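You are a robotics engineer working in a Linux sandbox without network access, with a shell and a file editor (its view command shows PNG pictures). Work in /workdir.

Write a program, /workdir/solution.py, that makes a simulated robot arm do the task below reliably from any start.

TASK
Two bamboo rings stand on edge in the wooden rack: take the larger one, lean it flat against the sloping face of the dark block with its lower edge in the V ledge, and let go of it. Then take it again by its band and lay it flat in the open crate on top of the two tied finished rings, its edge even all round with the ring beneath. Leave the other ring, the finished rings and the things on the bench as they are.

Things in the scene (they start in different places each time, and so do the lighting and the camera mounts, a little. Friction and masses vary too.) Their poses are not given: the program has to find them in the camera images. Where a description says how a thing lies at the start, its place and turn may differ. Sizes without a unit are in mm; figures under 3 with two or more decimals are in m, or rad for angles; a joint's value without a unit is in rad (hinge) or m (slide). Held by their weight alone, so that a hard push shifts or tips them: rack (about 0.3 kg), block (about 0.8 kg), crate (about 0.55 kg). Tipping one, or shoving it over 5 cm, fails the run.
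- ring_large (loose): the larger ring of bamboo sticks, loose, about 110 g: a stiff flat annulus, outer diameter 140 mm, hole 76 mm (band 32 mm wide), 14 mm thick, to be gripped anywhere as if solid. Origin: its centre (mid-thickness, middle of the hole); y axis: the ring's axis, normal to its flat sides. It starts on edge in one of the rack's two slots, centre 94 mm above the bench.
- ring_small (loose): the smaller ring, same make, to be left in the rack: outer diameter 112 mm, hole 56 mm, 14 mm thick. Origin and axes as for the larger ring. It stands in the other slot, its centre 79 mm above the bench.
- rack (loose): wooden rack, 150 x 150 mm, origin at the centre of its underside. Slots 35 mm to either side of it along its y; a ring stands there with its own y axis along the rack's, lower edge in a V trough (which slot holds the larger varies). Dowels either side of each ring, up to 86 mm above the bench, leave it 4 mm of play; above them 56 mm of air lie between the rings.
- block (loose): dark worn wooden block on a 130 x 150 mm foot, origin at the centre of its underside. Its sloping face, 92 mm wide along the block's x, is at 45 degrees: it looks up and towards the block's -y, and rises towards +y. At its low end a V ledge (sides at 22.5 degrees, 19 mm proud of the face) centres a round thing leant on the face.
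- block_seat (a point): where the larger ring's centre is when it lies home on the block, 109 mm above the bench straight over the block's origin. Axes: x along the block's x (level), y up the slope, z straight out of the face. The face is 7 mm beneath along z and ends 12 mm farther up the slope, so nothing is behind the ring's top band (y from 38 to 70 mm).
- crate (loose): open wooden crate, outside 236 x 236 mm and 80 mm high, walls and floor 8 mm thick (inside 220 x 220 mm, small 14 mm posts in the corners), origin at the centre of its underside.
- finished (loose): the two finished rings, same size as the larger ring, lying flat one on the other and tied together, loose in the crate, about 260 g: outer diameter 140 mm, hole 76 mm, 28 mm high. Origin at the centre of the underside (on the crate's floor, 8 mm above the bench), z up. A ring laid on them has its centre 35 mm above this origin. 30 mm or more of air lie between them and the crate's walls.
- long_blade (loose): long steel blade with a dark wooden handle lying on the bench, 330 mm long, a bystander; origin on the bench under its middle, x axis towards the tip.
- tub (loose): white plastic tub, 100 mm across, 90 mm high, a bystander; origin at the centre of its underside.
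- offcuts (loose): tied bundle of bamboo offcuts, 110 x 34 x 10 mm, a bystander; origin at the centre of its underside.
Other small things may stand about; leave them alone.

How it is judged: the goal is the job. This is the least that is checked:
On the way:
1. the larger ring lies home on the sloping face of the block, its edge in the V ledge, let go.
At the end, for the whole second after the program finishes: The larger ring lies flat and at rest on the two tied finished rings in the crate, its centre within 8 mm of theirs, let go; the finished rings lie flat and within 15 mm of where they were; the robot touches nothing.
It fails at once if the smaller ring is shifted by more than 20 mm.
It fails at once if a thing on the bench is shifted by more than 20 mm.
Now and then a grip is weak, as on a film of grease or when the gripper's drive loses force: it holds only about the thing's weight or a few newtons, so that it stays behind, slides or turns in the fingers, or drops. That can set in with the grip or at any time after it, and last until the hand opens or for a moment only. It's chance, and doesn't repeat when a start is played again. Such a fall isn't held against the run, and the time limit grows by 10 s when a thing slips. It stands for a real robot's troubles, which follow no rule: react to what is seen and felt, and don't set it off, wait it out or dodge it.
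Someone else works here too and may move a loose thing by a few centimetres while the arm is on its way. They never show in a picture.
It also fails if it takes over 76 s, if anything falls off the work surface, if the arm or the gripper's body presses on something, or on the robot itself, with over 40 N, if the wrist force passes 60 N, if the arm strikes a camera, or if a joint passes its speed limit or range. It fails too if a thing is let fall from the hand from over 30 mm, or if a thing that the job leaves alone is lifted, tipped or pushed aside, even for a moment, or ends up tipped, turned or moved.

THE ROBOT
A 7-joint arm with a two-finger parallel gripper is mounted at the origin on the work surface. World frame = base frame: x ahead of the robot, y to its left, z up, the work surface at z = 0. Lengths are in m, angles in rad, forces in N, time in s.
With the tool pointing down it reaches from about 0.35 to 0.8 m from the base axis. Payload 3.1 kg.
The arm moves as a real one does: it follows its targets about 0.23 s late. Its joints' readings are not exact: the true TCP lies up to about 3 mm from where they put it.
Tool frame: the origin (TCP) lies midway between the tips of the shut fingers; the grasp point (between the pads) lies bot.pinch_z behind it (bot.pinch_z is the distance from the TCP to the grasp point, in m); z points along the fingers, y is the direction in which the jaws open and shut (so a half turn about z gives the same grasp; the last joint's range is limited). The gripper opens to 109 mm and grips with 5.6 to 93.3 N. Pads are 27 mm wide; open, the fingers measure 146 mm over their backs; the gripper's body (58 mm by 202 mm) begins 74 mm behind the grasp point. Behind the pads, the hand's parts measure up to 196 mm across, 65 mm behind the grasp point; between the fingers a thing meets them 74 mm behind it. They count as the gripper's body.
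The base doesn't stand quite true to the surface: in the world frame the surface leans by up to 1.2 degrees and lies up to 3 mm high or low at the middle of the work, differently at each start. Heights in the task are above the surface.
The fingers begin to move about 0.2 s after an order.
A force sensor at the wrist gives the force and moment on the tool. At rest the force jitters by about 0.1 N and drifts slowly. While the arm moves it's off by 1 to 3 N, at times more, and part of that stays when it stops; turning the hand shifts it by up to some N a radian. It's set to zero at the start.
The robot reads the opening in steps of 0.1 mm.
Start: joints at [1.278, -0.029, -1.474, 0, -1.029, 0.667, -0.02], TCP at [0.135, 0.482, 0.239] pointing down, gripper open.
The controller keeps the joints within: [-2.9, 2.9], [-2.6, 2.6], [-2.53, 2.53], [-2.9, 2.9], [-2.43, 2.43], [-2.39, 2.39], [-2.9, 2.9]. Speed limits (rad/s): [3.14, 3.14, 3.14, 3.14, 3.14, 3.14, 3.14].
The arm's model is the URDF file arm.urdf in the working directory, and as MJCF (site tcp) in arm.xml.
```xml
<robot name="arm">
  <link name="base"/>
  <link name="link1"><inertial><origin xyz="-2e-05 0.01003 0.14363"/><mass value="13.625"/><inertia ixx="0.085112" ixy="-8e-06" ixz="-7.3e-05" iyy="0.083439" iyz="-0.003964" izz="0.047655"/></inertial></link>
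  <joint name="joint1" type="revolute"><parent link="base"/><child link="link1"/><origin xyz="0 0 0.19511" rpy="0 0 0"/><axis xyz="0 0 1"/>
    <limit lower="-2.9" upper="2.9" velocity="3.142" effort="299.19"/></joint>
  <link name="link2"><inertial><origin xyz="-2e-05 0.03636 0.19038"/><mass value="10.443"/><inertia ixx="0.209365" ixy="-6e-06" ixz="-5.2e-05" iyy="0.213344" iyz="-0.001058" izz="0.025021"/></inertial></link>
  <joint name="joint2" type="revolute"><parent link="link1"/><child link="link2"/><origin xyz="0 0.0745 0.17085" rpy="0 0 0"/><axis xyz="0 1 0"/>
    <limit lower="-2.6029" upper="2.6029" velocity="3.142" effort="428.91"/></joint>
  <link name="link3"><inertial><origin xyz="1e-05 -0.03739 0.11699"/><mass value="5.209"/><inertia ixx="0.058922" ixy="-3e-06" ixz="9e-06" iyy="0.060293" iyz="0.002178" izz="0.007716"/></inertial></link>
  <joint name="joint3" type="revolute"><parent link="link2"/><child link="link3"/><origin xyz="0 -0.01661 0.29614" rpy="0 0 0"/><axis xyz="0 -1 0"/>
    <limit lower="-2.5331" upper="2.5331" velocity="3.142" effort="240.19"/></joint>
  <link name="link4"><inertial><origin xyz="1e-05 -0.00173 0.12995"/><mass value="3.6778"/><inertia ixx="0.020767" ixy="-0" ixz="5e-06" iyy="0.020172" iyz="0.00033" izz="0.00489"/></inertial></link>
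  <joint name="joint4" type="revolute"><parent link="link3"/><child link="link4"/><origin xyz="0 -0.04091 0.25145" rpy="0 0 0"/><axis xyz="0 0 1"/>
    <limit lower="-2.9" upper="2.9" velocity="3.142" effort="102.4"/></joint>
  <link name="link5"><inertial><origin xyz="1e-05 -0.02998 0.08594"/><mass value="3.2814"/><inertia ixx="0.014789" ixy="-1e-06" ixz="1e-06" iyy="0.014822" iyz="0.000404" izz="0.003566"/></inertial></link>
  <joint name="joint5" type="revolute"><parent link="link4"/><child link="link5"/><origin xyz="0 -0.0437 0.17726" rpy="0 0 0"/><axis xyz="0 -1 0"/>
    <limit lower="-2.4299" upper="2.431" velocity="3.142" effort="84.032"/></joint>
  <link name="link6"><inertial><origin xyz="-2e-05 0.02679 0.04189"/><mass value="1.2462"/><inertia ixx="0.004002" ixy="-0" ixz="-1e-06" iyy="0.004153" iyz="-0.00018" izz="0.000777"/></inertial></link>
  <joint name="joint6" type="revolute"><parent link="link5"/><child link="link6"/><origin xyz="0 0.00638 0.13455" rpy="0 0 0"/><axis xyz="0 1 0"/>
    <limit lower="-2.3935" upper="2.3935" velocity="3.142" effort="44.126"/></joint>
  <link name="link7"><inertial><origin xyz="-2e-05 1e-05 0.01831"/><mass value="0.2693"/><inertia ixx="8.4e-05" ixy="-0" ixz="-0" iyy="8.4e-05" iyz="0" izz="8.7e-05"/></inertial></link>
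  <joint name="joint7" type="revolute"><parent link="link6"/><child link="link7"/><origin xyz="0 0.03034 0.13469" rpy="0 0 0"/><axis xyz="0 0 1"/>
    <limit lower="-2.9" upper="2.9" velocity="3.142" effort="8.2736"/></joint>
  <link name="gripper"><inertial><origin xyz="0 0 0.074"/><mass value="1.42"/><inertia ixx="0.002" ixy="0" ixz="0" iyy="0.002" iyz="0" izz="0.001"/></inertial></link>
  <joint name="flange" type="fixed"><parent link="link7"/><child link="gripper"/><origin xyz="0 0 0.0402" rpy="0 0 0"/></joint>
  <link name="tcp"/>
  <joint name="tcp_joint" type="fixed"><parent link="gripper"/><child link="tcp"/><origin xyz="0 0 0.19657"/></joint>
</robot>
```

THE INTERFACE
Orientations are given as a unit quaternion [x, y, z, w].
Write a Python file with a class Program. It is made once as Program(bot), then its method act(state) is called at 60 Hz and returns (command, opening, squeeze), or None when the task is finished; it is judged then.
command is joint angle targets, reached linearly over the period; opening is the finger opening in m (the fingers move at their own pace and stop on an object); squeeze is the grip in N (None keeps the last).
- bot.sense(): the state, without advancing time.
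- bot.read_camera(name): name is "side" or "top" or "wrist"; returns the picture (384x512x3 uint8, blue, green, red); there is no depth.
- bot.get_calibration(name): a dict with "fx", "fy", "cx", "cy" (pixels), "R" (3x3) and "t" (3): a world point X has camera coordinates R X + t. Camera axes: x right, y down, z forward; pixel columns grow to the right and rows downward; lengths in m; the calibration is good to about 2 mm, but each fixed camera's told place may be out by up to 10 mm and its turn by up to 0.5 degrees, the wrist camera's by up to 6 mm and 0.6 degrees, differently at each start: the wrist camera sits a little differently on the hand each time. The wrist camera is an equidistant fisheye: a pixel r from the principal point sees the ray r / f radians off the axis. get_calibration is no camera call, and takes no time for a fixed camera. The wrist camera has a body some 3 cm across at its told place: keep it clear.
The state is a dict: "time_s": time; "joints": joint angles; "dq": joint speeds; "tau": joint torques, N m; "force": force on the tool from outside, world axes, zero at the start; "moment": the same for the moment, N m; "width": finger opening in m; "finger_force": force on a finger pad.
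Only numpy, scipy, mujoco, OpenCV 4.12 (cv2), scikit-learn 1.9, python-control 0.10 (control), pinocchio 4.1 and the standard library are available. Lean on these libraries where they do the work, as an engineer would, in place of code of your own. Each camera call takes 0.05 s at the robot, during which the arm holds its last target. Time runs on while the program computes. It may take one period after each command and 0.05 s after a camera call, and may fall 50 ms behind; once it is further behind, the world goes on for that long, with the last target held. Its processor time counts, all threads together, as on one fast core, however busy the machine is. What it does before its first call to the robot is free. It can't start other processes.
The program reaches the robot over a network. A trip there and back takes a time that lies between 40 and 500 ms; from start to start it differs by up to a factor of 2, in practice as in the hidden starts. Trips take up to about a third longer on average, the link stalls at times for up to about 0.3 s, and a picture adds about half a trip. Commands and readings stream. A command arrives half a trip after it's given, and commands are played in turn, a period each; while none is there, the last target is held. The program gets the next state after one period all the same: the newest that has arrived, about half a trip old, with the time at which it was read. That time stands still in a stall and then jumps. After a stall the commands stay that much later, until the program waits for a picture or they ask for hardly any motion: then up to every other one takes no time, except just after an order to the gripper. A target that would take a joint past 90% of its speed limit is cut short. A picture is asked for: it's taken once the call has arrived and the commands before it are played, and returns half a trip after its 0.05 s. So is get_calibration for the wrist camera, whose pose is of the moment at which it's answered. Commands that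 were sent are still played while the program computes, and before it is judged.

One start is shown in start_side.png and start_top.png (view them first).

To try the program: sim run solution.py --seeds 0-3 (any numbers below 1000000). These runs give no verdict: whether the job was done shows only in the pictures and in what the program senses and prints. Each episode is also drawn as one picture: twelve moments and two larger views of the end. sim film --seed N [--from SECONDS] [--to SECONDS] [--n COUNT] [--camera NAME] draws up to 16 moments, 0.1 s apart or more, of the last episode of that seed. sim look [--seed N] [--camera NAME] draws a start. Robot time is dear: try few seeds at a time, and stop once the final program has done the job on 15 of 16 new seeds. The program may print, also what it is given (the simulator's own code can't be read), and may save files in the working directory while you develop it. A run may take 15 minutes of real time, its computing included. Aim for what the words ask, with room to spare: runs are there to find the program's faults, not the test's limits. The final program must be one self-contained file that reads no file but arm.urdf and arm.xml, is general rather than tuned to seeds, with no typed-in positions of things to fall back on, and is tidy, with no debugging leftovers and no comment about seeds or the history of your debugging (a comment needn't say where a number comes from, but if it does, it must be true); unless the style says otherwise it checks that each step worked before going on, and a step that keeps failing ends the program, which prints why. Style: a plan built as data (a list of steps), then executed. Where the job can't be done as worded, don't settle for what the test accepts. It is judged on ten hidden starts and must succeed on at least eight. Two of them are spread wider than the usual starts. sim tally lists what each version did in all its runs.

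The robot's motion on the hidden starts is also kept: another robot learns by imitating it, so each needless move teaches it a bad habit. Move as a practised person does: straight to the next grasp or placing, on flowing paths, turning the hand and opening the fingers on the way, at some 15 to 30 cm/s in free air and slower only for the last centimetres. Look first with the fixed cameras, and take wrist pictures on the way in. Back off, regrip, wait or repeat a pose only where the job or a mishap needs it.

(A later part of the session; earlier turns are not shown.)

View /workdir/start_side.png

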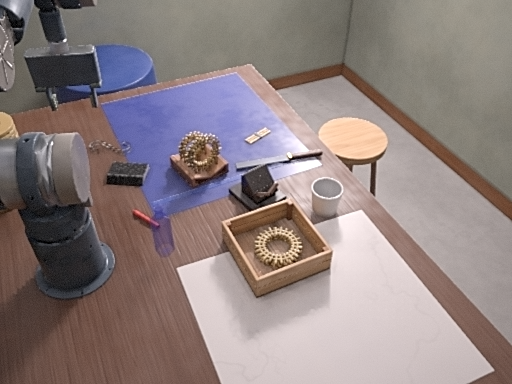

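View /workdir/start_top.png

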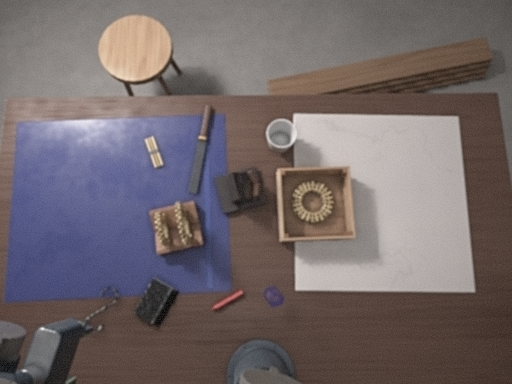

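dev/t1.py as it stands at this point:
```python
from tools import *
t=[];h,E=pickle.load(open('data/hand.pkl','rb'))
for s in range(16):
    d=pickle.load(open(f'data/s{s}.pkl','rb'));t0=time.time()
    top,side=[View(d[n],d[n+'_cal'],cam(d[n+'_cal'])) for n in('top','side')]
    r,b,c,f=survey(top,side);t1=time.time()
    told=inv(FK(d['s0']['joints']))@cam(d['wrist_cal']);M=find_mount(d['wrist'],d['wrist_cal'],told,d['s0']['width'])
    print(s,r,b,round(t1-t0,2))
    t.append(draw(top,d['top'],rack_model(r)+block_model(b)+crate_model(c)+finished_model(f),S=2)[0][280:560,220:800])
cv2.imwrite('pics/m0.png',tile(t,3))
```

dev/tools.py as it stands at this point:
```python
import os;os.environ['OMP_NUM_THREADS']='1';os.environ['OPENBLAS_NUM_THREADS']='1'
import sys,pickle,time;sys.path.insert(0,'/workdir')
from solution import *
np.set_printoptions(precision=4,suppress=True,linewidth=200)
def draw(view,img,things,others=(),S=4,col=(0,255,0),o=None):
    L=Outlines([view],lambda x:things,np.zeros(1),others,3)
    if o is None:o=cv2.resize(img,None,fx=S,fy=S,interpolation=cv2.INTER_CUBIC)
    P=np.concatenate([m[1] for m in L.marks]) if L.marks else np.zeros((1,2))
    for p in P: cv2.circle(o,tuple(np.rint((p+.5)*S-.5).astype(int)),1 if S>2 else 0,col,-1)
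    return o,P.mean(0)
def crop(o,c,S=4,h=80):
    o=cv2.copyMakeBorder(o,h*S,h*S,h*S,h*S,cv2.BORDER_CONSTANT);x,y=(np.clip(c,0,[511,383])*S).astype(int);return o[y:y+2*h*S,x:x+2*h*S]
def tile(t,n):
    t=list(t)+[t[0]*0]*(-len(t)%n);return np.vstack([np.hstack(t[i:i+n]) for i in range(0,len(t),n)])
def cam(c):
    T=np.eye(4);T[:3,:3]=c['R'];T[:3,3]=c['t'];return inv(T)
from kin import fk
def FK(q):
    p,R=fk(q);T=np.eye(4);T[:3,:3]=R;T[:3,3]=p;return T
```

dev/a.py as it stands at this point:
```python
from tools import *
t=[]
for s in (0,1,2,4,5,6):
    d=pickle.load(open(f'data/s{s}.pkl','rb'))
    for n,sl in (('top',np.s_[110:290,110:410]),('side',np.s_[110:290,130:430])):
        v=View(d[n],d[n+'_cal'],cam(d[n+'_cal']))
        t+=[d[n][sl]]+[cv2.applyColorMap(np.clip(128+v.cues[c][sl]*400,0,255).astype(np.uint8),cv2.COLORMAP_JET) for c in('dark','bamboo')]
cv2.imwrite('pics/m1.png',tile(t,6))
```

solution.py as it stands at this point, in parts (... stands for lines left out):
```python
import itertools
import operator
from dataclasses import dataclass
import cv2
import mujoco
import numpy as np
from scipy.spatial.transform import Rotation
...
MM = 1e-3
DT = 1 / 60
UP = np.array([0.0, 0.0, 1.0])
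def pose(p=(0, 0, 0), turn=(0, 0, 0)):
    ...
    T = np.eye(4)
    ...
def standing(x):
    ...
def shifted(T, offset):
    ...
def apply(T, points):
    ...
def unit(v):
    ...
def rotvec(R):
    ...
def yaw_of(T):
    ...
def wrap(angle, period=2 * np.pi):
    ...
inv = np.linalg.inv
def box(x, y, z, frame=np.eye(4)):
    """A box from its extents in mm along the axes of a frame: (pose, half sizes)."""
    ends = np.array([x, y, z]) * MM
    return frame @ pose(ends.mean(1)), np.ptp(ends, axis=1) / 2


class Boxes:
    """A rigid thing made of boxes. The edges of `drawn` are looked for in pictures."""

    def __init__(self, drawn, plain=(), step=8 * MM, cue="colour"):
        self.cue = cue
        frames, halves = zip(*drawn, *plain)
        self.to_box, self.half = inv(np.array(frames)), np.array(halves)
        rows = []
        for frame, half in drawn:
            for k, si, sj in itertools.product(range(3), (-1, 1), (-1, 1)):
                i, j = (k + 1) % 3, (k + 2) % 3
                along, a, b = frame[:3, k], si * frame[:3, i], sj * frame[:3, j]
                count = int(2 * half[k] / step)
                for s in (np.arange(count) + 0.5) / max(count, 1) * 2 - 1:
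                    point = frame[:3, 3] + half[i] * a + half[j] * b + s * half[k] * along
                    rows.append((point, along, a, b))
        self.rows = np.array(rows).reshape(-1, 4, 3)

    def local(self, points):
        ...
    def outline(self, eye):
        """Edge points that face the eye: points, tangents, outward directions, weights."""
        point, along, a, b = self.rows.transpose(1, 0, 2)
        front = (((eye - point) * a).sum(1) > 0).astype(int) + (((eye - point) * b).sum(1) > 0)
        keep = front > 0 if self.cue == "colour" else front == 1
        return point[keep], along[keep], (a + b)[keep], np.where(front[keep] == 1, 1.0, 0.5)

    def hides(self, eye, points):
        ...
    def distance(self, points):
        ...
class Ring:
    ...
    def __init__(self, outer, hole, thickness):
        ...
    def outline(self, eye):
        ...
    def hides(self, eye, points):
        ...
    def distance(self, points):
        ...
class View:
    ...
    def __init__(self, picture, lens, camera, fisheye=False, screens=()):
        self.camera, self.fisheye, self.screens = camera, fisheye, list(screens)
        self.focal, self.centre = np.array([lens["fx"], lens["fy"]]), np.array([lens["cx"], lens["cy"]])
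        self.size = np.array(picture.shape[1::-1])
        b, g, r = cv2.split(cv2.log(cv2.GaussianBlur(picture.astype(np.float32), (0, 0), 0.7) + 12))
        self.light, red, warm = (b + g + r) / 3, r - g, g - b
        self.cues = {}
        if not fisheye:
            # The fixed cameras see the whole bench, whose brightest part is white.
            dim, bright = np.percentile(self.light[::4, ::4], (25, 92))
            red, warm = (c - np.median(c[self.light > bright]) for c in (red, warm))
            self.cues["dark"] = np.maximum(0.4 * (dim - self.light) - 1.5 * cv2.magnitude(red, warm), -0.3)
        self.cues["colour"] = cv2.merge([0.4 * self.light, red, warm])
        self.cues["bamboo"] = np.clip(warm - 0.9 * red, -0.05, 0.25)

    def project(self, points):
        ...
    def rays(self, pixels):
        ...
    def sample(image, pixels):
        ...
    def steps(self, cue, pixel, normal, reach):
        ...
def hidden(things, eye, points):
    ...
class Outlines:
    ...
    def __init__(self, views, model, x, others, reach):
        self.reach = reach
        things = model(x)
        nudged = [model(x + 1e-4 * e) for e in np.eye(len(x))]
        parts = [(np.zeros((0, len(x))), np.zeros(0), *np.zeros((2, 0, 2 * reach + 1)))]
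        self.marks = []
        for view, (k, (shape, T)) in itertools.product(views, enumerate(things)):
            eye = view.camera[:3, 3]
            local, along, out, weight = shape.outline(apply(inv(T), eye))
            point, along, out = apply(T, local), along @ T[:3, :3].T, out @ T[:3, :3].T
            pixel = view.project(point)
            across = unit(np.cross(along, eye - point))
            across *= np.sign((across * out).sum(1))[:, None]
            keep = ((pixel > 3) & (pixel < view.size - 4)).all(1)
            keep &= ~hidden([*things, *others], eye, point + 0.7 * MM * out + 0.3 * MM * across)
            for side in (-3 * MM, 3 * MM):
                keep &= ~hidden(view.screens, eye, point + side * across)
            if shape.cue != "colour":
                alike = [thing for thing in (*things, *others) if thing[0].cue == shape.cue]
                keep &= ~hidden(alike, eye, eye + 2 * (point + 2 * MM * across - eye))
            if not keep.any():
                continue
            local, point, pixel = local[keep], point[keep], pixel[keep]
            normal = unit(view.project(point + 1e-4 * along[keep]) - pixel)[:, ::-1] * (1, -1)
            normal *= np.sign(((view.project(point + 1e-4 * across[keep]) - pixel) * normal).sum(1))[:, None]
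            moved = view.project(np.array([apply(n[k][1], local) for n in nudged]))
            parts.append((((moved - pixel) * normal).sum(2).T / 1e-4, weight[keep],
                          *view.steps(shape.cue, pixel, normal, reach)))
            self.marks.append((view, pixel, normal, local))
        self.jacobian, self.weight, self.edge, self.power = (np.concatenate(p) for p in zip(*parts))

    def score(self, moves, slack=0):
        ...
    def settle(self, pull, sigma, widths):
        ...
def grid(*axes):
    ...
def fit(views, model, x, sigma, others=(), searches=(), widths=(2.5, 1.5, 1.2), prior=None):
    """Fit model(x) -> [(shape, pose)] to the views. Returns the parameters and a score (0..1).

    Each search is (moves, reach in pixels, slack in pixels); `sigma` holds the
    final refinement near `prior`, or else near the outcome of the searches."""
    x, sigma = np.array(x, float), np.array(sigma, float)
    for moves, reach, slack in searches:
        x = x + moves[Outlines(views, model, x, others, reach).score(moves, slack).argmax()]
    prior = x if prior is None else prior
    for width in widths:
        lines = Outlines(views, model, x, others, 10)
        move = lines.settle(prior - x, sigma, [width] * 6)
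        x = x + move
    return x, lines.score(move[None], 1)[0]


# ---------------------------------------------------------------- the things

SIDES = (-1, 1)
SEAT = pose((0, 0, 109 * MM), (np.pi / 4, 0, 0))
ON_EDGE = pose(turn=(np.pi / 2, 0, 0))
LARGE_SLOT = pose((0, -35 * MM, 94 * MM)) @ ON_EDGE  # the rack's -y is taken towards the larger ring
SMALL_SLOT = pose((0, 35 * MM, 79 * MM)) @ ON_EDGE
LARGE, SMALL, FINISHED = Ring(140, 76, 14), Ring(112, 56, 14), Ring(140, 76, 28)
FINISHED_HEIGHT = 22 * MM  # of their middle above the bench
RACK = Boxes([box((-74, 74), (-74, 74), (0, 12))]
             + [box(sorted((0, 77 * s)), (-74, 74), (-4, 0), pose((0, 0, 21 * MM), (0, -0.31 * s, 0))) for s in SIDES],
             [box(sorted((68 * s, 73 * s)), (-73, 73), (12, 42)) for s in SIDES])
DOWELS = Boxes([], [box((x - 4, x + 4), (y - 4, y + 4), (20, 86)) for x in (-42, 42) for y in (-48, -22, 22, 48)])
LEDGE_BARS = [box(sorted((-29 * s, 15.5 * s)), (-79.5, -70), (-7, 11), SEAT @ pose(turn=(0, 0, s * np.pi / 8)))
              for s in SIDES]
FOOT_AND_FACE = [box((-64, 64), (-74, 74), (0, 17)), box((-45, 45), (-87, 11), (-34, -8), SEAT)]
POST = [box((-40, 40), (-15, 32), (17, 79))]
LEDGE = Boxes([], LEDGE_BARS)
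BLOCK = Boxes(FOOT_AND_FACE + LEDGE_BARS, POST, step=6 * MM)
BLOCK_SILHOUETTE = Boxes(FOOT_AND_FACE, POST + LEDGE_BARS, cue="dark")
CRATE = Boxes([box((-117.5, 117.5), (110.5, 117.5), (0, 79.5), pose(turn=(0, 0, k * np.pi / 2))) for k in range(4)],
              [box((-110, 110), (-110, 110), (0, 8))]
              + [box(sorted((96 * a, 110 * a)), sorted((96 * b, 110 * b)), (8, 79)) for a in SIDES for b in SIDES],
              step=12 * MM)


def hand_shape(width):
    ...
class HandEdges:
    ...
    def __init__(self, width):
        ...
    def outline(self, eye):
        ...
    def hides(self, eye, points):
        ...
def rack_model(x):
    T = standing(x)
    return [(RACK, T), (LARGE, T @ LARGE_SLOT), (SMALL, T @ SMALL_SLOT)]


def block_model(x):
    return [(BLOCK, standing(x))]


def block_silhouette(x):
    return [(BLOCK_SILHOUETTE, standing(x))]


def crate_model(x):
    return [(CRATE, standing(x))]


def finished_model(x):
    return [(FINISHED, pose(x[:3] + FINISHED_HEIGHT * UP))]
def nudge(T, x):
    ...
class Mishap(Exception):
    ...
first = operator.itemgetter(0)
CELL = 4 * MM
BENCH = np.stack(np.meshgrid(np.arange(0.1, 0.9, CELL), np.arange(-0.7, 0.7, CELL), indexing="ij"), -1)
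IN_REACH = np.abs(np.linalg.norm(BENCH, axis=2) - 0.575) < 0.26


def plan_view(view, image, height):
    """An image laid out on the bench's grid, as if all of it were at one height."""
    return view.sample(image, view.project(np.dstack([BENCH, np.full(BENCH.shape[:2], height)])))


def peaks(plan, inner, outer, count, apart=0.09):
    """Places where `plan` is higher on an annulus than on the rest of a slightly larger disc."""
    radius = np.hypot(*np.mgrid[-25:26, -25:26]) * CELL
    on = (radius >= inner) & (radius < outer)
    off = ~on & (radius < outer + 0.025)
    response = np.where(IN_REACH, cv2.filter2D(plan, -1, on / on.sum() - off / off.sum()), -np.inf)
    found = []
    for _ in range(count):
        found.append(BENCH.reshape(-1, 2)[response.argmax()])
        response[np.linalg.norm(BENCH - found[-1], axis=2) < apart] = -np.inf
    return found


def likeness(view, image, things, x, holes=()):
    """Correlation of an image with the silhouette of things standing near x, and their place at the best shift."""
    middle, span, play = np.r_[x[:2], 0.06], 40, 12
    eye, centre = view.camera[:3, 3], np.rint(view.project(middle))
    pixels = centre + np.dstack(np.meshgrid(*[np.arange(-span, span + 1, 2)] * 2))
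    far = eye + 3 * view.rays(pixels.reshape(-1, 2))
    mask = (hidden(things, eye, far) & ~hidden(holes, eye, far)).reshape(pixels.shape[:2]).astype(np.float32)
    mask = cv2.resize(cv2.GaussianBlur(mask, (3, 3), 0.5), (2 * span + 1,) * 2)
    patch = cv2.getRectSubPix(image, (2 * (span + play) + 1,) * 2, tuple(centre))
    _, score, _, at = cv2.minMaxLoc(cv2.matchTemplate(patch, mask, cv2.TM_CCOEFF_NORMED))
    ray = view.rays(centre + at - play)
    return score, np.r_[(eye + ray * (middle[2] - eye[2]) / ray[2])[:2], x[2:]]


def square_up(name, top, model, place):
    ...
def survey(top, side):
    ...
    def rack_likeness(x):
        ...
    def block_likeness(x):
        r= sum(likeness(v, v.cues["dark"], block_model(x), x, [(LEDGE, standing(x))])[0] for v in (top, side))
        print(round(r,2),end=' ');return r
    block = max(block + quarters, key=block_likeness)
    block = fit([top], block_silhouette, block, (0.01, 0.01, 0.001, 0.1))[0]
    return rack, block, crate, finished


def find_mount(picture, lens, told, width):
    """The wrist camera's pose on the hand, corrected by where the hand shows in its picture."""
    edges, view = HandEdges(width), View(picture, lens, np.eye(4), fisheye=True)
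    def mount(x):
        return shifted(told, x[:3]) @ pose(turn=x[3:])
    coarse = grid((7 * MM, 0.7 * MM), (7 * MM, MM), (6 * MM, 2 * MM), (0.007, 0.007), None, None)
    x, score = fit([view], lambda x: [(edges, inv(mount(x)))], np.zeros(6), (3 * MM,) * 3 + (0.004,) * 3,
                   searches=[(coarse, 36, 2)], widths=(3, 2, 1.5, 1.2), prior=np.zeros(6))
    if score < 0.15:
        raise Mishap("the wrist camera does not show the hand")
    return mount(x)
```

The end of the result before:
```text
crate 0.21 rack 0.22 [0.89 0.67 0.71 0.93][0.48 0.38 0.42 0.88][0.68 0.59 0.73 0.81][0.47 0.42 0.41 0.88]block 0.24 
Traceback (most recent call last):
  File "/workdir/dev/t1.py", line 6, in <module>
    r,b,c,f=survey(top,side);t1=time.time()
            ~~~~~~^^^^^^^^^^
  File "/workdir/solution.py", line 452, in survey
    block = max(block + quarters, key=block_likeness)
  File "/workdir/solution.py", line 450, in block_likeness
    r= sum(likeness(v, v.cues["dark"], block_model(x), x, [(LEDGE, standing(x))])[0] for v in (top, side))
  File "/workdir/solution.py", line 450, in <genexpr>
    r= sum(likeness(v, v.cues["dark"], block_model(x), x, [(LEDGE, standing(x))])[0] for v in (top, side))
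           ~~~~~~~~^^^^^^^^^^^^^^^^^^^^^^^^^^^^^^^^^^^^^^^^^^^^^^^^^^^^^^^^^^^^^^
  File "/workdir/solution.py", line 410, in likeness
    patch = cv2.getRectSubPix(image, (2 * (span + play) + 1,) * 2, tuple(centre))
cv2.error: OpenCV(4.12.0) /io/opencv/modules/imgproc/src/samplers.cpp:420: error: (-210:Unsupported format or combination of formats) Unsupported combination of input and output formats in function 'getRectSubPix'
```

```bash
cd /workdir; sed -i 's/np.percentile(self.light\[::4, ::4\], (25, 92))/np.percentile(self.light[::4, ::4], (25, 92)).tolist()/' dev/core.py; cat dev/core.py dev/scene.py > solution.py; python dev/t1.py
```

View /workdir/pics/m0.png

```text
crate 0.21 rack 0.22 [0.89 0.67 0.71 0.93][0.48 0.38 0.42 0.88][0.68 0.59 0.73 0.81][0.47 0.42 0.41 0.88]block 0.24 1.31 1.28 1.39 1.36 0 [ 0.5016  0.321  -0.     -0.3792] [ 0.2204  0.313  -0.0001  2.6067] 0.22
crate 0.28 rack 0.25 [0.75 0.44 0.52 0.83][0.5  0.38 0.46 0.85][0.81 0.52 0.61 0.91][0.54 0.34 0.48 0.85]block 0.25 1.4 1.43 1.51 1.51 1 [0.5924 0.3719 0.0001 3.212 ] [ 0.2042  0.3242 -0.      2.6417] 0.21
crate 0.27 rack 0.25 [0.82 0.57 0.44 0.79][0.63 0.55 0.4  0.83][0.82 0.56 0.48 0.87][0.63 0.47 0.37 0.84]block 0.28 1.35 1.3 1.45 1.41 2 [0.5909 0.292  0.0001 3.1072] [ 0.2217  0.3122 -0.0001  2.6131] 0.2
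crate 0.25 rack 0.23 [0.87 0.61 0.49 0.82][0.62 0.55 0.5  0.8 ][0.89 0.63 0.6  0.9 ][0.6  0.48 0.5  0.85]block 0.39 1.73 1.6 1.62 1.51 3 [0.4096 0.373  0.0001 3.4882] [ 0.5836  0.1101 -0.0001  0.1144] 0.22
crate 0.25 rack 0.23 [0.87 0.68 0.66 0.87][0.57 0.51 0.54 0.81][0.69 0.53 0.55 0.75][0.58 0.48 0.54 0.83]block 0.26 1.26 1.24 1.34 1.31 4 [ 0.4826  0.3592 -0.      0.0765] [ 0.209   0.3106 -0.0001  2.5999] 0.23
crate 0.21 rack 0.23 [0.87 0.53 0.5  0.81][0.63 0.47 0.48 0.84][0.9  0.57 0.61 0.91][0.64 0.47 0.5  0.86]block 0.27 1.38 1.34 1.49 1.45 5 [0.5896 0.3153 0.0001 3.2217] [ 0.212   0.3109 -0.0001  2.6141] 0.21
crate 0.3 rack 0.19 [0.84 0.57 0.59 0.87][0.47 0.38 0.37 0.9 ][0.9  0.66 0.68 0.96][0.47 0.37 0.38 0.9 ]block 0.26 1.39 1.37 1.51 1.49 6 [0.4693 0.3953 0.0001 2.8973] [ 0.2102  0.3036 -0.0001  2.6173] 0.21
crate 0.22 rack 0.28 [0.93 0.66 0.65 0.92][0.62 0.48 0.58 0.87][0.78 0.55 0.57 0.8 ][0.6  0.49 0.55 0.9 ]block 0.28 1.36 1.34 1.45 1.42 7 [0.4406 0.2756 0.     0.1333] [ 0.2125  0.3026 -0.0001  2.6301] 0.22
crate 0.26 rack 0.24 [0.91 0.6  0.65 0.8 ][0.66 0.55 0.62 0.74][0.72 0.56 0.54 0.74][0.69 0.5  0.56 0.8 ]block 0.39 1.83 1.73 1.77 1.66 8 [ 0.3951  0.4427 -0.      0.5962] [0.5002 0.0234 0.     0.1561] 0.21
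crate 0.23 rack 0.27 [0.93 0.62 0.68 0.88][0.51 0.5  0.53 0.82][0.84 0.6  0.53 0.72][0.54 0.54 0.51 0.83]block 0.27 1.36 1.37 1.48 1.45 9 [0.4707 0.2416 0.0001 0.0369] [ 0.2228  0.314  -0.0001  2.6038] 0.21
crate 0.21 rack 0.21 [0.75 0.59 0.69 0.89][0.47 0.52 0.61 0.84][0.63 0.45 0.59 0.78][0.49 0.47 0.62 0.86]block 0.24 1.39 1.39 1.5 1.48 10 [0.5935 0.3801 0.     0.1123] [ 0.213   0.3113 -0.0001  2.6067] 0.22
crate 0.25 rack 0.22 [0.86 0.6  0.73 0.89][0.62 0.49 0.51 0.83][0.73 0.63 0.64 0.78][0.63 0.46 0.58 0.84]block 0.27 1.34 1.28 1.43 1.38 11 [ 0.4606  0.4074 -0.0001  0.0157] [ 0.2007  0.3052 -0.0001  2.6225] 0.23
crate 0.27 rack 0.25 [0.92 0.64 0.73 0.95][0.5  0.38 0.48 0.89][0.7  0.53 0.71 0.83][0.49 0.35 0.51 0.9 ]block 0.28 1.83 1.72 1.74 1.69 12 [ 0.4068  0.3647 -0.     -0.1275] [ 0.4809 -0.0573  0.     -0.0139] 0.23
crate 0.24 rack 0.2 [0.77 0.6  0.54 0.82][0.49 0.51 0.47 0.85][0.85 0.61 0.57 0.91][0.48 0.44 0.44 0.86]block 0.27 1.42 1.4 1.55 1.5 13 [0.5948 0.3281 0.0001 3.1289] [ 0.2197  0.3169 -0.0001  2.6147] 0.23
crate 0.26 rack 0.25 [0.86 0.57 0.47 0.84][0.6  0.51 0.49 0.8 ][0.91 0.59 0.57 0.9 ][0.59 0.48 0.44 0.85]block 0.22 1.38 1.35 1.48 1.44 14 [0.4643 0.2358 0.0001 3.5541] [ 0.2095  0.3124 -0.0001  2.6929] 0.24
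crate 0.26 rack 0.18 [0.84 0.68 0.76 0.96][0.38 0.51 0.42 0.88][0.71 0.62 0.78 0.84][0.4  0.48 0.45 0.88]block 0.25 1.4 1.38 1.52 1.49 15 [ 0.4932  0.3264 -0.     -0.3111] [ 0.2089  0.3143 -0.0001  2.6224] 0.24
```

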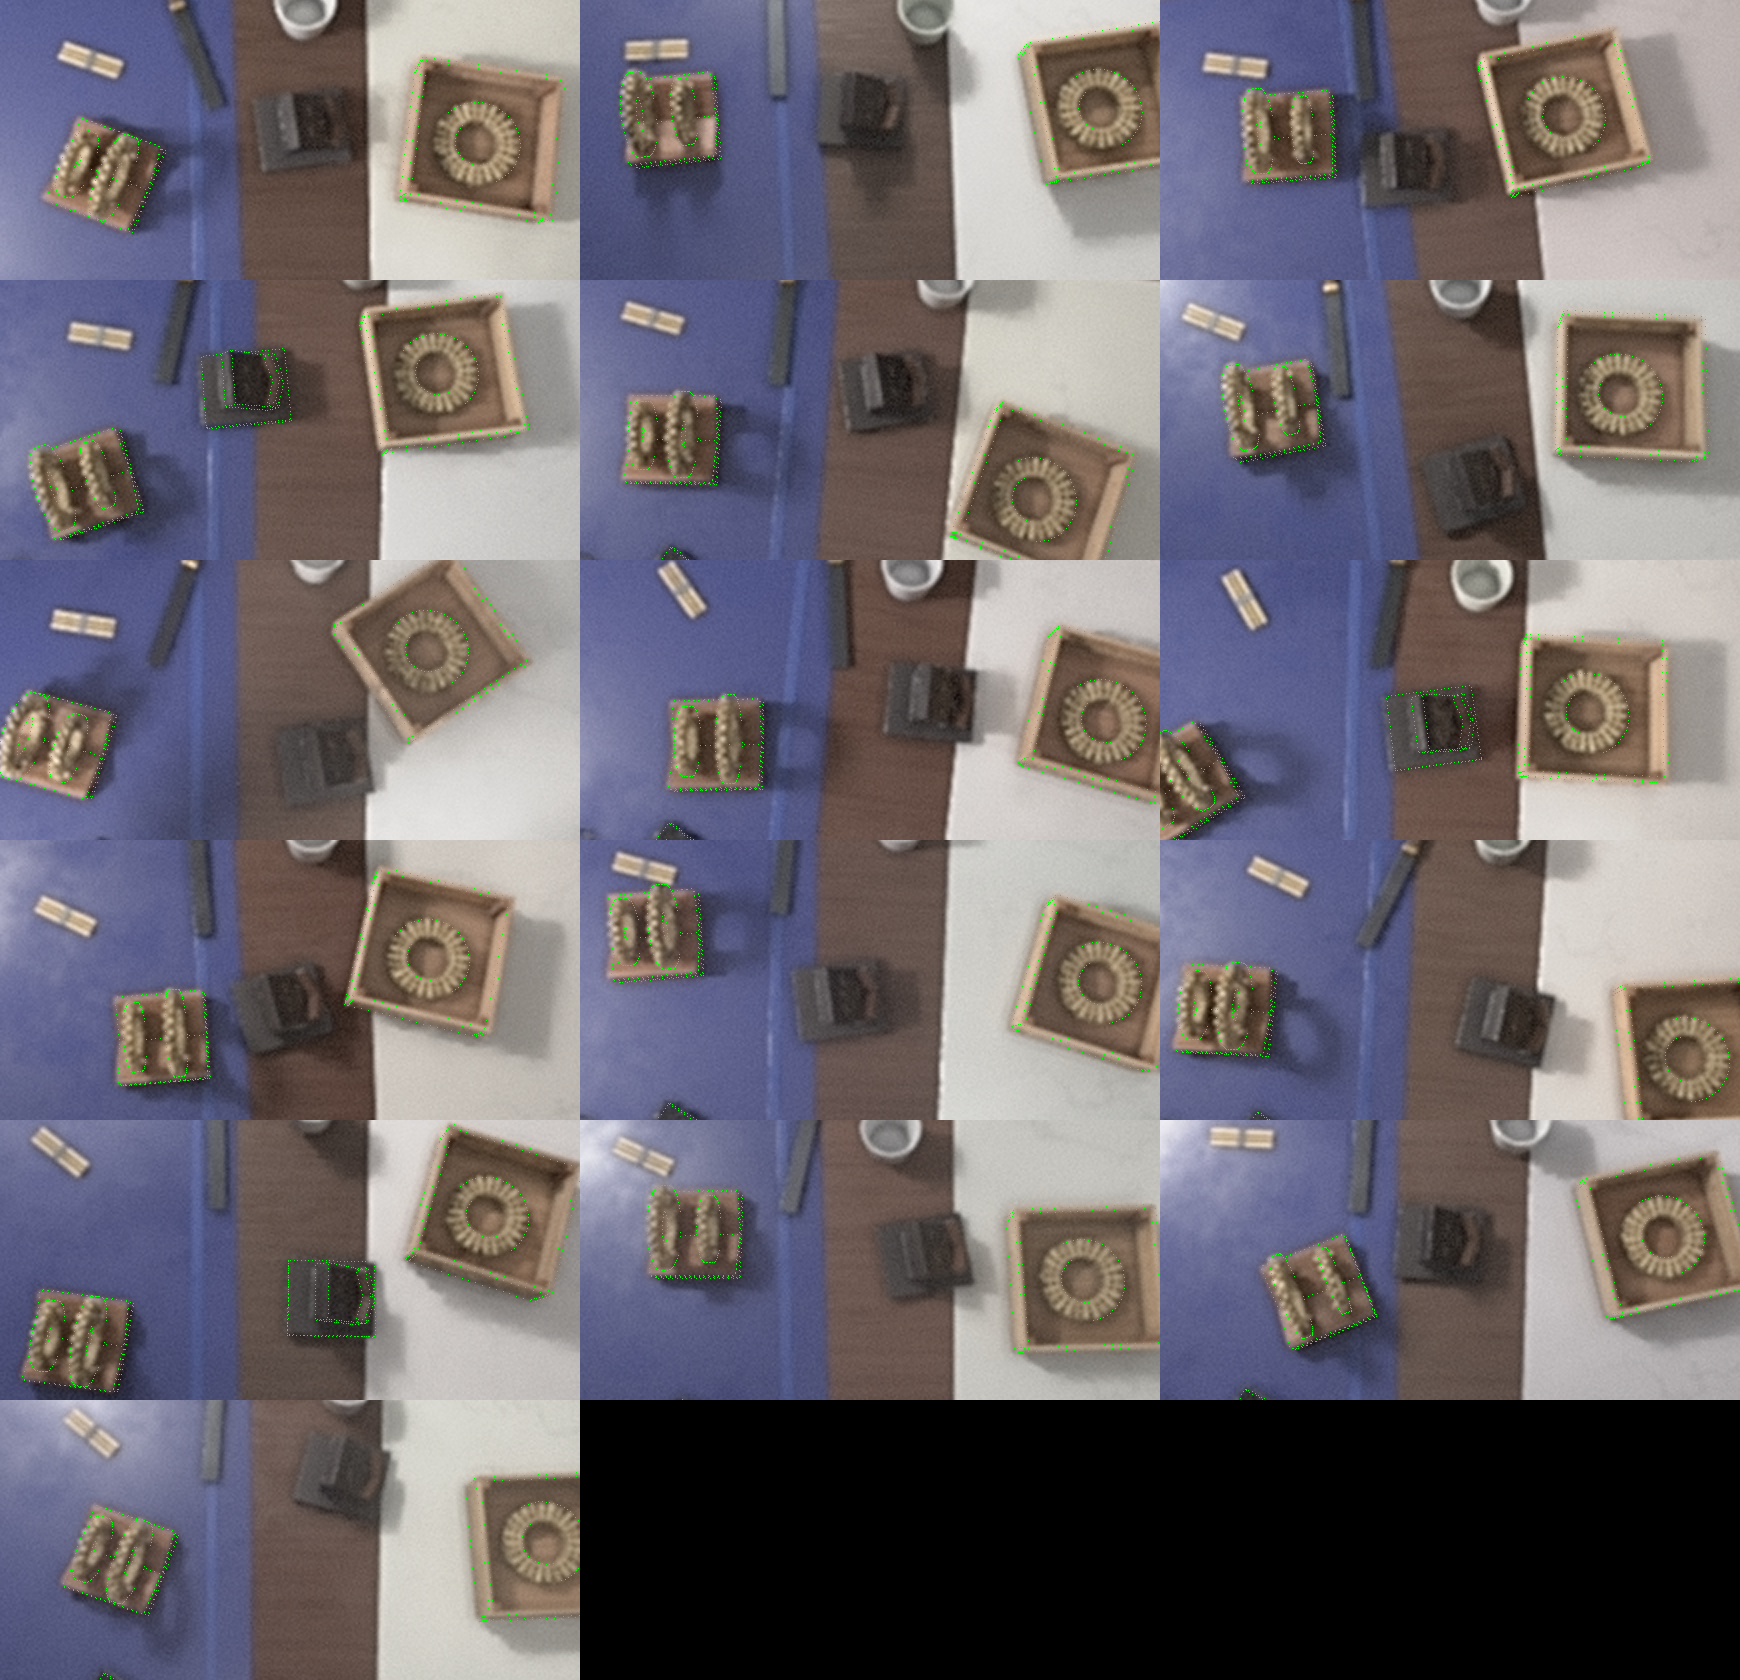

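```bash
cd /workdir; python - <<'E'
s=open('dev/core.py').read()
s=s.replace("np.maximum(0.4 * (dim - self.light) - 1.5 * cv2.magnitude(red, warm), -0.3)","np.clip(0.4 * (dim - self.light) - 1.5 * cv2.magnitude(red, warm), -0.3, 0)")
open('dev/core.py','w').write(s)
s=open('dev/scene.py').read()
a=s.index("def likeness");b=s.index("def find_mount")
s=s[:a]+'''def likeness(view, image, things, holes=()):
    """Correlation of an image with the silhouette of some things, at the best small shift."""
    span, play = 40, 12
    eye, centre = view.camera[:3, 3], np.rint(view.project(np.r_[things[0][1][:2, 3], 0.06]))
    pixels = centre + np.dstack(np.meshgrid(*[np.arange(-span, span + 1, 2)] * 2))
    far = eye + 3 * view.rays(pixels.reshape(-1, 2))
    mask = (hidden(things, eye, far) & ~hidden(holes, eye, far)).reshape(pixels.shape[:2]).astype(np.float32)
    mask = cv2.resize(cv2.GaussianBlur(mask, (3, 3), 0.5), (2 * span + 1,) * 2)
    patch = cv2.getRectSubPix(image, (2 * (span + play) + 1,) * 2, tuple(centre))
    return cv2.matchTemplate(patch, mask, cv2.TM_CCOEFF_NORMED).max()


def square_up(top, model, place):
    """The four quarter turns of a squarish thing near `place` in the top view, as x, y, z, yaw."""
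    wide = grid((0.028, 0.004), (0.028, 0.004), None, (0.2, 0.1))
    tries = [fit([top], model, np.r_[place, 0, yaw], (0.01, 0.01, 0.001, 0.1), searches=[(wide, 16, 1)],
                 widths=(1.5, 1.0)) for yaw in np.arange(-3, 3) * np.pi / 6]
    return max(tries, key=lambda t: t[1])[0] + np.outer(np.arange(4) * np.pi / 2, (0, 0, 0, 1))


def likeliest(name, candidates, score):
    scores = [score(x) for x in candidates]
    print(name,np.sort(scores)[::-1][:6].round(2),end=' ')
    if max(scores) < 0.5:
        raise Mishap(f"the {name} is not to be seen")
    return candidates[np.argmax(scores)]


def survey(top, side):
    """Rough places of the rack, block, crate and finished rings from the fixed cameras."""
    bamboo = top.cues["bamboo"]
    places = [np.r_[p, 0] for p in peaks(plan_view(top, bamboo, 0.036), LARGE.inner, LARGE.outer, 2)]
    finished = likeliest("stack of finished rings", places, lambda x: likeness(top, bamboo, finished_model(x)))
    finished = fit([top], finished_model, finished, (0.01, 0.01, 0.001))[0]
    crate = square_up(top, crate_model, finished[:2])[0]

    plan = plan_view(top, speckle(top) * (bamboo > 0), 0.1) * (np.linalg.norm(BENCH - crate[:2], axis=2) > 0.19)
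    sticks, wood = speckle(side), side.cues["colour"][..., 1:].sum(2)
    rack = likeliest("rack", [x for p in peaks(plan, 0, 0.07, 2) for x in square_up(top, rack_model, p)],
                     lambda x: (likeness(top, bamboo, rack_model(x)[1:]) + likeness(side, sticks, rack_model(x)[1:])
                                + likeness(side, wood, rack_model(x))) / 3)

    plan = sum(plan_view(view, view.cues["dark"], 0.05) for view in (top, side))
    block = likeliest("block", [x for p in peaks(plan, 0, 0.065, 2) for x in square_up(top, block_silhouette, p)],
                      lambda x: np.mean([likeness(view, view.cues["dark"], block_model(x), [(LEDGE, standing(x))])
                                         for view in (top, side)]))
    block = fit([top], block_silhouette, block, (0.01, 0.01, 0.001, 0.1))[0]
    return rack, block, crate, finished


'''+s[b:]
s=s.replace("def peaks(",'''def speckle(view):
    """Fine contrast, which the rings' sticks have and smooth wood has not."""
    return cv2.GaussianBlur(np.abs(view.light - cv2.blur(view.light, (3, 3))), (0, 0), 1)


def peaks(''')
open('dev/scene.py','w').write(s)
E
cat dev/core.py dev/scene.py > solution.py; python dev/t1.py
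```

```text
stack of finished rings [0.9  0.65] rack [0.84 0.74 0.59 0.59 0.24 0.15] block [0.92 0.88 0.84 0.81 0.73 0.72] 0 [ 0.5016  0.321  -0.     -0.3792] [ 0.5704 -0.0176  0.0001  0.1112] 0.38
stack of finished rings [0.84 0.6 ] rack [0.79 0.7  0.65 0.61 0.36 0.36] block [0.85 0.82 0.81 0.8  0.76 0.75] 1 [0.5924 0.3719 0.0001 3.212 ] [ 0.594   0.0376  0.0001 -0.0711] 0.37
stack of finished rings [0.78 0.68] rack [0.73 0.67 0.63 0.61 0.49 0.49] block [0.88 0.81 0.8  0.77 0.77 0.76] 2 [0.5909 0.292  0.0001 3.1072] [ 0.5188  0.0918  0.     -0.0545] 0.37
stack of finished rings [0.83 0.72] rack [0.79 0.73 0.65 0.64 0.28 0.26] block [0.88 0.86 0.82 0.82 0.81 0.81] 3 [0.4096 0.373  0.0001 3.4882] [ 0.584   0.1099 -0.0001  0.1152] 0.38
stack of finished rings [0.88 0.6 ] rack [0.81 0.66 0.66 0.65 0.23 0.2 ] block [0.84 0.83 0.81 0.77 0.7  0.69] 4 [ 0.4826  0.3592 -0.      0.0765] [ 0.609 -0.054 -0.     3.192] 0.36
stack of finished rings [0.8  0.68] rack [0.81 0.72 0.69 0.68 0.66 0.63] block [0.91 0.85 0.83 0.82 0.78 0.76] 5 [0.5896 0.3153 0.0001 3.2217] [ 0.4224 -0.0104  0.      0.206 ] 0.36
stack of finished rings [0.88 0.73] rack [0.84 0.78 0.66 0.65 0.59 0.58] block [0.93 0.86 0.84 0.84 0.77 0.77] 6 [0.4693 0.3953 0.0001 2.8973] [ 0.45   -0.0587  0.0001  0.1368] 0.34
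stack of finished rings [0.87 0.69] rack [0.84 0.72 0.69 0.67 0.4  0.4 ] block [0.94 0.86 0.85 0.81 0.75 0.74] 7 [0.4406 0.2756 0.     0.1333] [ 0.5551 -0.0783 -0.      0.0107] 0.35
stack of finished rings [0.86 0.69] rack [0.79 0.68 0.67 0.66 0.35 0.34] block [0.92 0.89 0.87 0.87 0.86 0.83] 8 [ 0.3951  0.4427 -0.      0.5962] [0.5003 0.0234 0.     0.1557] 0.37
stack of finished rings [0.91 0.69] rack [0.81 0.71 0.63 0.62 0.61 0.59] block [0.86 0.82 0.81 0.78 0.77 0.75] 9 [0.4707 0.2416 0.0001 0.0369] [0.5117 0.0309 0.0001 0.2161] 0.35
stack of finished rings [0.84 0.48] rack [0.78 0.67 0.66 0.64 0.64 0.62] block [0.86 0.85 0.84 0.82 0.76 0.75] 10 [0.5935 0.3801 0.     0.1123] [0.4875 0.0507 0.     3.2971] 0.34
stack of finished rings [0.89 0.71] rack [0.83 0.71 0.68 0.66 0.34 0.28] block [0.89 0.86 0.85 0.85 0.74 0.72] 11 [ 0.4606  0.4074 -0.0001  0.0157] [ 0.4707 -0.075  -0.     -0.176 ] 0.33
stack of finished rings [0.89 0.69] rack [0.87 0.75 0.63 0.62 0.33 0.24] block [0.91 0.87 0.86 0.86 0.61 0.6 ] 12 [ 0.4068  0.3647 -0.     -0.1275] [ 0.4789 -0.0576  0.0001 -0.0117] 0.34
stack of finished rings [0.9  0.62] rack [0.8  0.7  0.63 0.63 0.61 0.59] block [0.91 0.84 0.83 0.82 0.79 0.77] 13 [0.5948 0.3281 0.0001 3.1289] [ 0.5539 -0.0717  0.0001  0.1743] 0.36
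stack of finished rings [0.85 0.72] rack [0.82 0.71 0.64 0.61 0.48 0.47] block [0.87 0.81 0.79 0.79 0.77 0.74] 14 [0.4643 0.2358 0.0001 3.5541] [ 0.5528  0.0296  0.0001 -0.0244] 0.32
stack of finished rings [0.88 0.6 ] rack [0.85 0.78 0.66 0.58 0.56 0.49] block [0.87 0.82 0.81 0.78 0.77 0.76] 15 [ 0.4932  0.3264 -0.     -0.3111] [ 0.6459 -0.0578  0.     -0.2069] 0.33
```

```bash
cd /workdir; cat > dev/a.py <<'E'
from tools import *
fine=grid((0.033,0.003),(0.033,0.003),None,(0.15,0.075))
for s in range(16):
    d=pickle.load(open(f'data/s{s}.pkl','rb'))
    top,side=[View(d[n],d[n+'_cal'],cam(d[n+'_cal'])) for n in('top','side')]
    plan = sum(plan_view(view, view.cues["dark"], 0.05) for view in (top, side))
    R=[];t0=time.time()
    for p in peaks(plan,0,.065,2):
      for x in square_up(top,block_silhouette,p):
        e=[Outlines([v],block_model,x,(),16).score(fine).max() for v in(top,side)]
        R.append((*x[[0,1,3]],*[likeness(v,v.cues['dark'],block_model(x),[(LEDGE,standing(x))]) for v in(top,side)],*e))
    R=np.array(R);o=np.argsort(-R[:,3:].sum(1));print(s,time.time()-t0);print(R[o[:3]].round(2))
E
python dev/a.py
```

```text
0 0.16941499710083008
[[ 0.57 -0.02  0.11  0.9   0.93  0.2   0.34]
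 [ 0.57 -0.02  3.25  0.87  0.89  0.2   0.21]
 [ 0.57 -0.02  4.82  0.78  0.84  0.11  0.23]]
1 0.17177367210388184
[[ 0.59  0.04 -0.08  0.78  0.93  0.24  0.3 ]
 [ 0.59  0.04  3.06  0.75  0.89  0.16  0.2 ]
 [ 0.59  0.04  4.63  0.73  0.87  0.15  0.21]]
2 0.1729755401611328
[[ 0.52  0.09 -0.04  0.88  0.88  0.25  0.36]
 [ 0.52  0.09  3.1   0.83  0.79  0.2   0.27]
 [ 0.52  0.09  4.67  0.72  0.83  0.16  0.24]]
3 0.1602182388305664
[[0.58 0.11 0.12 0.86 0.9  0.27 0.39]
 [0.59 0.06 0.12 0.83 0.89 0.15 0.22]
 [0.58 0.11 3.26 0.82 0.83 0.19 0.24]]
4 0.15252232551574707
[[ 0.61 -0.05  0.03  0.81  0.86  0.21  0.1 ]
 [ 0.61 -0.05  3.17  0.83  0.85  0.17  0.11]
 [ 0.61 -0.05  1.6   0.76  0.85  0.11  0.11]]
5 0.15395545959472656
[[ 0.42  0.    0.21  0.87  0.94  0.2   0.38]
 [ 0.42  0.    3.36  0.8   0.89  0.17  0.19]
 [ 0.42  0.   -1.36  0.79  0.86  0.16  0.2 ]]
6 0.16002941131591797
[[ 0.45 -0.06  0.13  0.89  0.97  0.2   0.33]
 [ 0.45 -0.06  3.27  0.83  0.9   0.12  0.17]
 [ 0.45 -0.06  4.84  0.83  0.85  0.09  0.19]]
7 0.1622300148010254
[[ 0.56 -0.08  0.01  0.96  0.92  0.31  0.34]
 [ 0.56 -0.08  3.15  0.89  0.84  0.23  0.18]
 [ 0.56 -0.08  4.72  0.82  0.81  0.14  0.22]]
8 0.1582326889038086
[[ 0.5   0.02  0.15  0.94  0.9   0.26  0.36]
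 [ 0.5   0.02  3.29  0.88  0.89  0.19  0.2 ]
 [ 0.51 -0.03  0.14  0.86  0.88  0.17  0.15]]
9 0.1594984531402588
[[0.51 0.03 0.21 0.92 0.81 0.26 0.25]
 [0.51 0.03 3.35 0.84 0.8  0.17 0.14]
 [0.22 0.32 2.6  0.85 0.69 0.2  0.14]]
10 0.1543412208557129
[[0.49 0.05 0.15 0.86 0.85 0.21 0.26]
 [0.49 0.05 3.29 0.86 0.85 0.15 0.17]
 [0.49 0.05 4.86 0.77 0.87 0.14 0.18]]
11 0.15336394309997559
[[ 0.47 -0.08 -0.2   0.92  0.87  0.28  0.34]
 [ 0.47 -0.08  2.95  0.88  0.85  0.19  0.25]
 [ 0.47 -0.08  4.52  0.84  0.86  0.13  0.22]]
12 0.16329550743103027
[[ 0.48 -0.06 -0.01  0.89  0.94  0.26  0.34]
 [ 0.48 -0.06  4.7   0.84  0.88  0.15  0.2 ]
 [ 0.48 -0.06  3.13  0.83  0.89  0.14  0.17]]
13 0.1636660099029541
[[ 0.55 -0.07  0.18  0.95  0.88  0.27  0.34]
 [ 0.55 -0.07  4.89  0.85  0.8   0.13  0.25]
 [ 0.55 -0.07  3.32  0.86  0.82  0.18  0.12]]
14 0.1649179458618164
[[ 0.55  0.03 -0.02  0.88  0.86  0.24  0.34]
 [ 0.55  0.03  4.69  0.75  0.83  0.16  0.24]
 [ 0.55  0.03  3.12  0.83  0.79  0.15  0.21]]
15 0.15901541709899902
[[ 0.65 -0.06 -0.21  0.86  0.87  0.2   0.37]
 [ 0.65 -0.06  2.94  0.83  0.8   0.12  0.24]
 [ 0.65 -0.06  4.51  0.76  0.8   0.12  0.21]]
```

```bash
cd /workdir; python - <<'E'
s=open('dev/scene.py').read()
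a=s.index('    plan = sum(plan_view');b=s.index("    return rack, block")
s=s[:a]+'''    block = find_block(top, side)
'''+s[b:]
s=s.replace("def survey(",'''def find_block(top, side):
    """The block shows best from the side; the top view then corrects its place."""
    wide, fine = grid((0.045, 0.005), (0.045, 0.005), None, (0.2, 0.1)), grid((0.027, 0.003), (0.027, 0.003), None, None)
    sigma = (0.01, 0.01, 0.001, 0.1)
    places = peaks(sum(plan_view(view, view.cues["dark"], 0.05) for view in (top, side)), 0, 0.065, 2)
    tries = [fit([side], block_model, np.r_[place, 0, yaw], sigma, searches=[(wide, 24, 1)], widths=(1.2,))
             for place in places for yaw in np.arange(-6, 6) * np.pi / 6]
    def score(x):
        return sum(likeness(view, view.cues["dark"], block_model(x), [(LEDGE, standing(x))])
                   + Outlines([view], block_model, x, (), 16).score(fine).max() for view in (top, side)) / 3
    x = likeliest("block", [fit([side], block_model, x, sigma, widths=(1.5, 1.0))[0]
                            for x, _ in sorted(tries, key=lambda t: t[1])[-5:]], score)
    return (x + fit([top], block_model, x, sigma, searches=[(fine, 16, 0)], widths=(1.0,))[0]) / 2


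def survey(''')
s=s.replace('''def block_silhouette(x):
    return [(BLOCK_SILHOUETTE, standing(x))]


''','').replace('BLOCK_SILHOUETTE = Boxes(FOOT_AND_FACE, POST + LEDGE_BARS, cue="dark")\n','')
s=s.replace('''FOOT_AND_FACE = [box((-64, 64), (-74, 74), (0, 17)), box((-45, 45), (-87, 11), (-34, -8), SEAT)]
POST = [box((-40, 40), (-15, 32), (17, 79))]
''','').replace("BLOCK = Boxes(FOOT_AND_FACE + LEDGE_BARS, POST, step=6 * MM)","""BLOCK = Boxes([box((-64, 64), (-74, 74), (0, 17)), box((-45, 45), (-87, 11), (-34, -8), SEAT), *LEDGE_BARS],
              [box((-40, 40), (-15, 32), (17, 79))], step=6 * MM)""")
s=s.replace("print(name,np.sort(scores)[::-1][:6].round(2),end=' ')","print(name,np.sort(scores)[::-1][:5].round(2),end=' ')")
open('dev/scene.py','w').write(s)
s=open('dev/core.py').read()
s=s.replace(''', cue="colour"):
        self.cue = cue
''','):\n').replace('looked for in pictures."""\n','looked for in pictures."""\n    cue = "colour"\n').replace('keep = front > 0 if self.cue == "colour" else front == 1','keep = front > 0')
s=s.replace('''if shape.cue != "colour":
                alike = [thing for thing in (*things, *others) if thing[0].cue == shape.cue]
                keep &= ~hidden(alike,''','''if shape.cue == "bamboo":
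                rings = [thing for thing in (*things, *others) if thing[0].cue == "bamboo"]
                keep &= ~hidden(rings,''')
open('dev/core.py','w').write(s)
E
cat dev/core.py dev/scene.py > solution.py; python dev/t1.py | sed 's/.*block/block/'
```

```text
block [0.8  0.8  0.72 0.66 0.62] 0 [ 0.5016  0.321  -0.     -0.3792] [ 0.5644 -0.0123 -0.      0.1033] 0.49
block [0.75 0.74 0.67 0.64 0.63] 1 [0.5924 0.3719 0.0001 3.212 ] [ 0.5999  0.0293 -0.0001 -0.1345] 0.48
block [0.79 0.79 0.78 0.68 0.66] 2 [0.5909 0.292  0.0001 3.1072] [ 0.5173  0.1022 -0.0001 -0.0459] 0.48
block [0.81 0.81 0.8  0.65 0.62] 3 [0.4096 0.373  0.0001 3.4882] [ 0.5831  0.1127 -0.0002  0.103 ] 0.49
block [0.77 0.76 0.58 0.57 0.53] 4 [ 0.4826  0.3592 -0.      0.0765] [ 0.6016  0.0154 -0.0001  0.1908] 0.5
block [0.8  0.8  0.68 0.65 0.63] 5 [0.5896 0.3153 0.0001 3.2217] [ 0.4291 -0.0095 -0.0003  0.1888] 0.48
block [0.79 0.79 0.67 0.66 0.66] 6 [0.4693 0.3953 0.0001 2.8973] [ 0.4557 -0.0509 -0.0001  0.1269] 0.47
block [0.83 0.83 0.83 0.66 0.62] 7 [0.4406 0.2756 0.     0.1333] [ 0.553  -0.0732 -0.0002 -0.0004] 0.47
block [0.81 0.81 0.66 0.66 0.66] 8 [ 0.3951  0.4427 -0.      0.5962] [ 0.4971  0.0224 -0.0001  0.1294] 0.5
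block [0.74 0.74 0.62 0.6  0.59] 9 [0.4707 0.2416 0.0001 0.0369] [ 0.5049  0.0375 -0.0002  0.208 ] 0.48
block [0.73 0.73 0.66 0.65 0.63] 10 [0.5935 0.3801 0.     0.1123] [ 0.4883  0.0673 -0.0001  0.1492] 0.45
block [0.81 0.81 0.73 0.73 0.68] 11 [ 0.4606  0.4074 -0.0001  0.0157] [ 0.4789 -0.0708 -0.0002 -0.1855] 0.48
block [0.81 0.8  0.8  0.66 0.66] 12 [ 0.4068  0.3647 -0.     -0.1275] [ 0.4758 -0.0569 -0.0001 -0.0296] 0.44
block [0.82 0.81 0.67 0.67 0.65] 13 [0.5948 0.3281 0.0001 3.1289] [ 0.5471 -0.0756 -0.0002  0.1481] 0.49
block [0.76 0.76 0.74 0.66 0.65] 14 [0.4643 0.2358 0.0001 3.5541] [ 0.5534  0.0273 -0.0003 -0.0536] 0.51
block [0.76 0.76 0.63 0.6  0.58] 15 [ 0.4932  0.3264 -0.     -0.3111] [ 0.6456 -0.0655 -0.0001 -0.2514] 0.49
```

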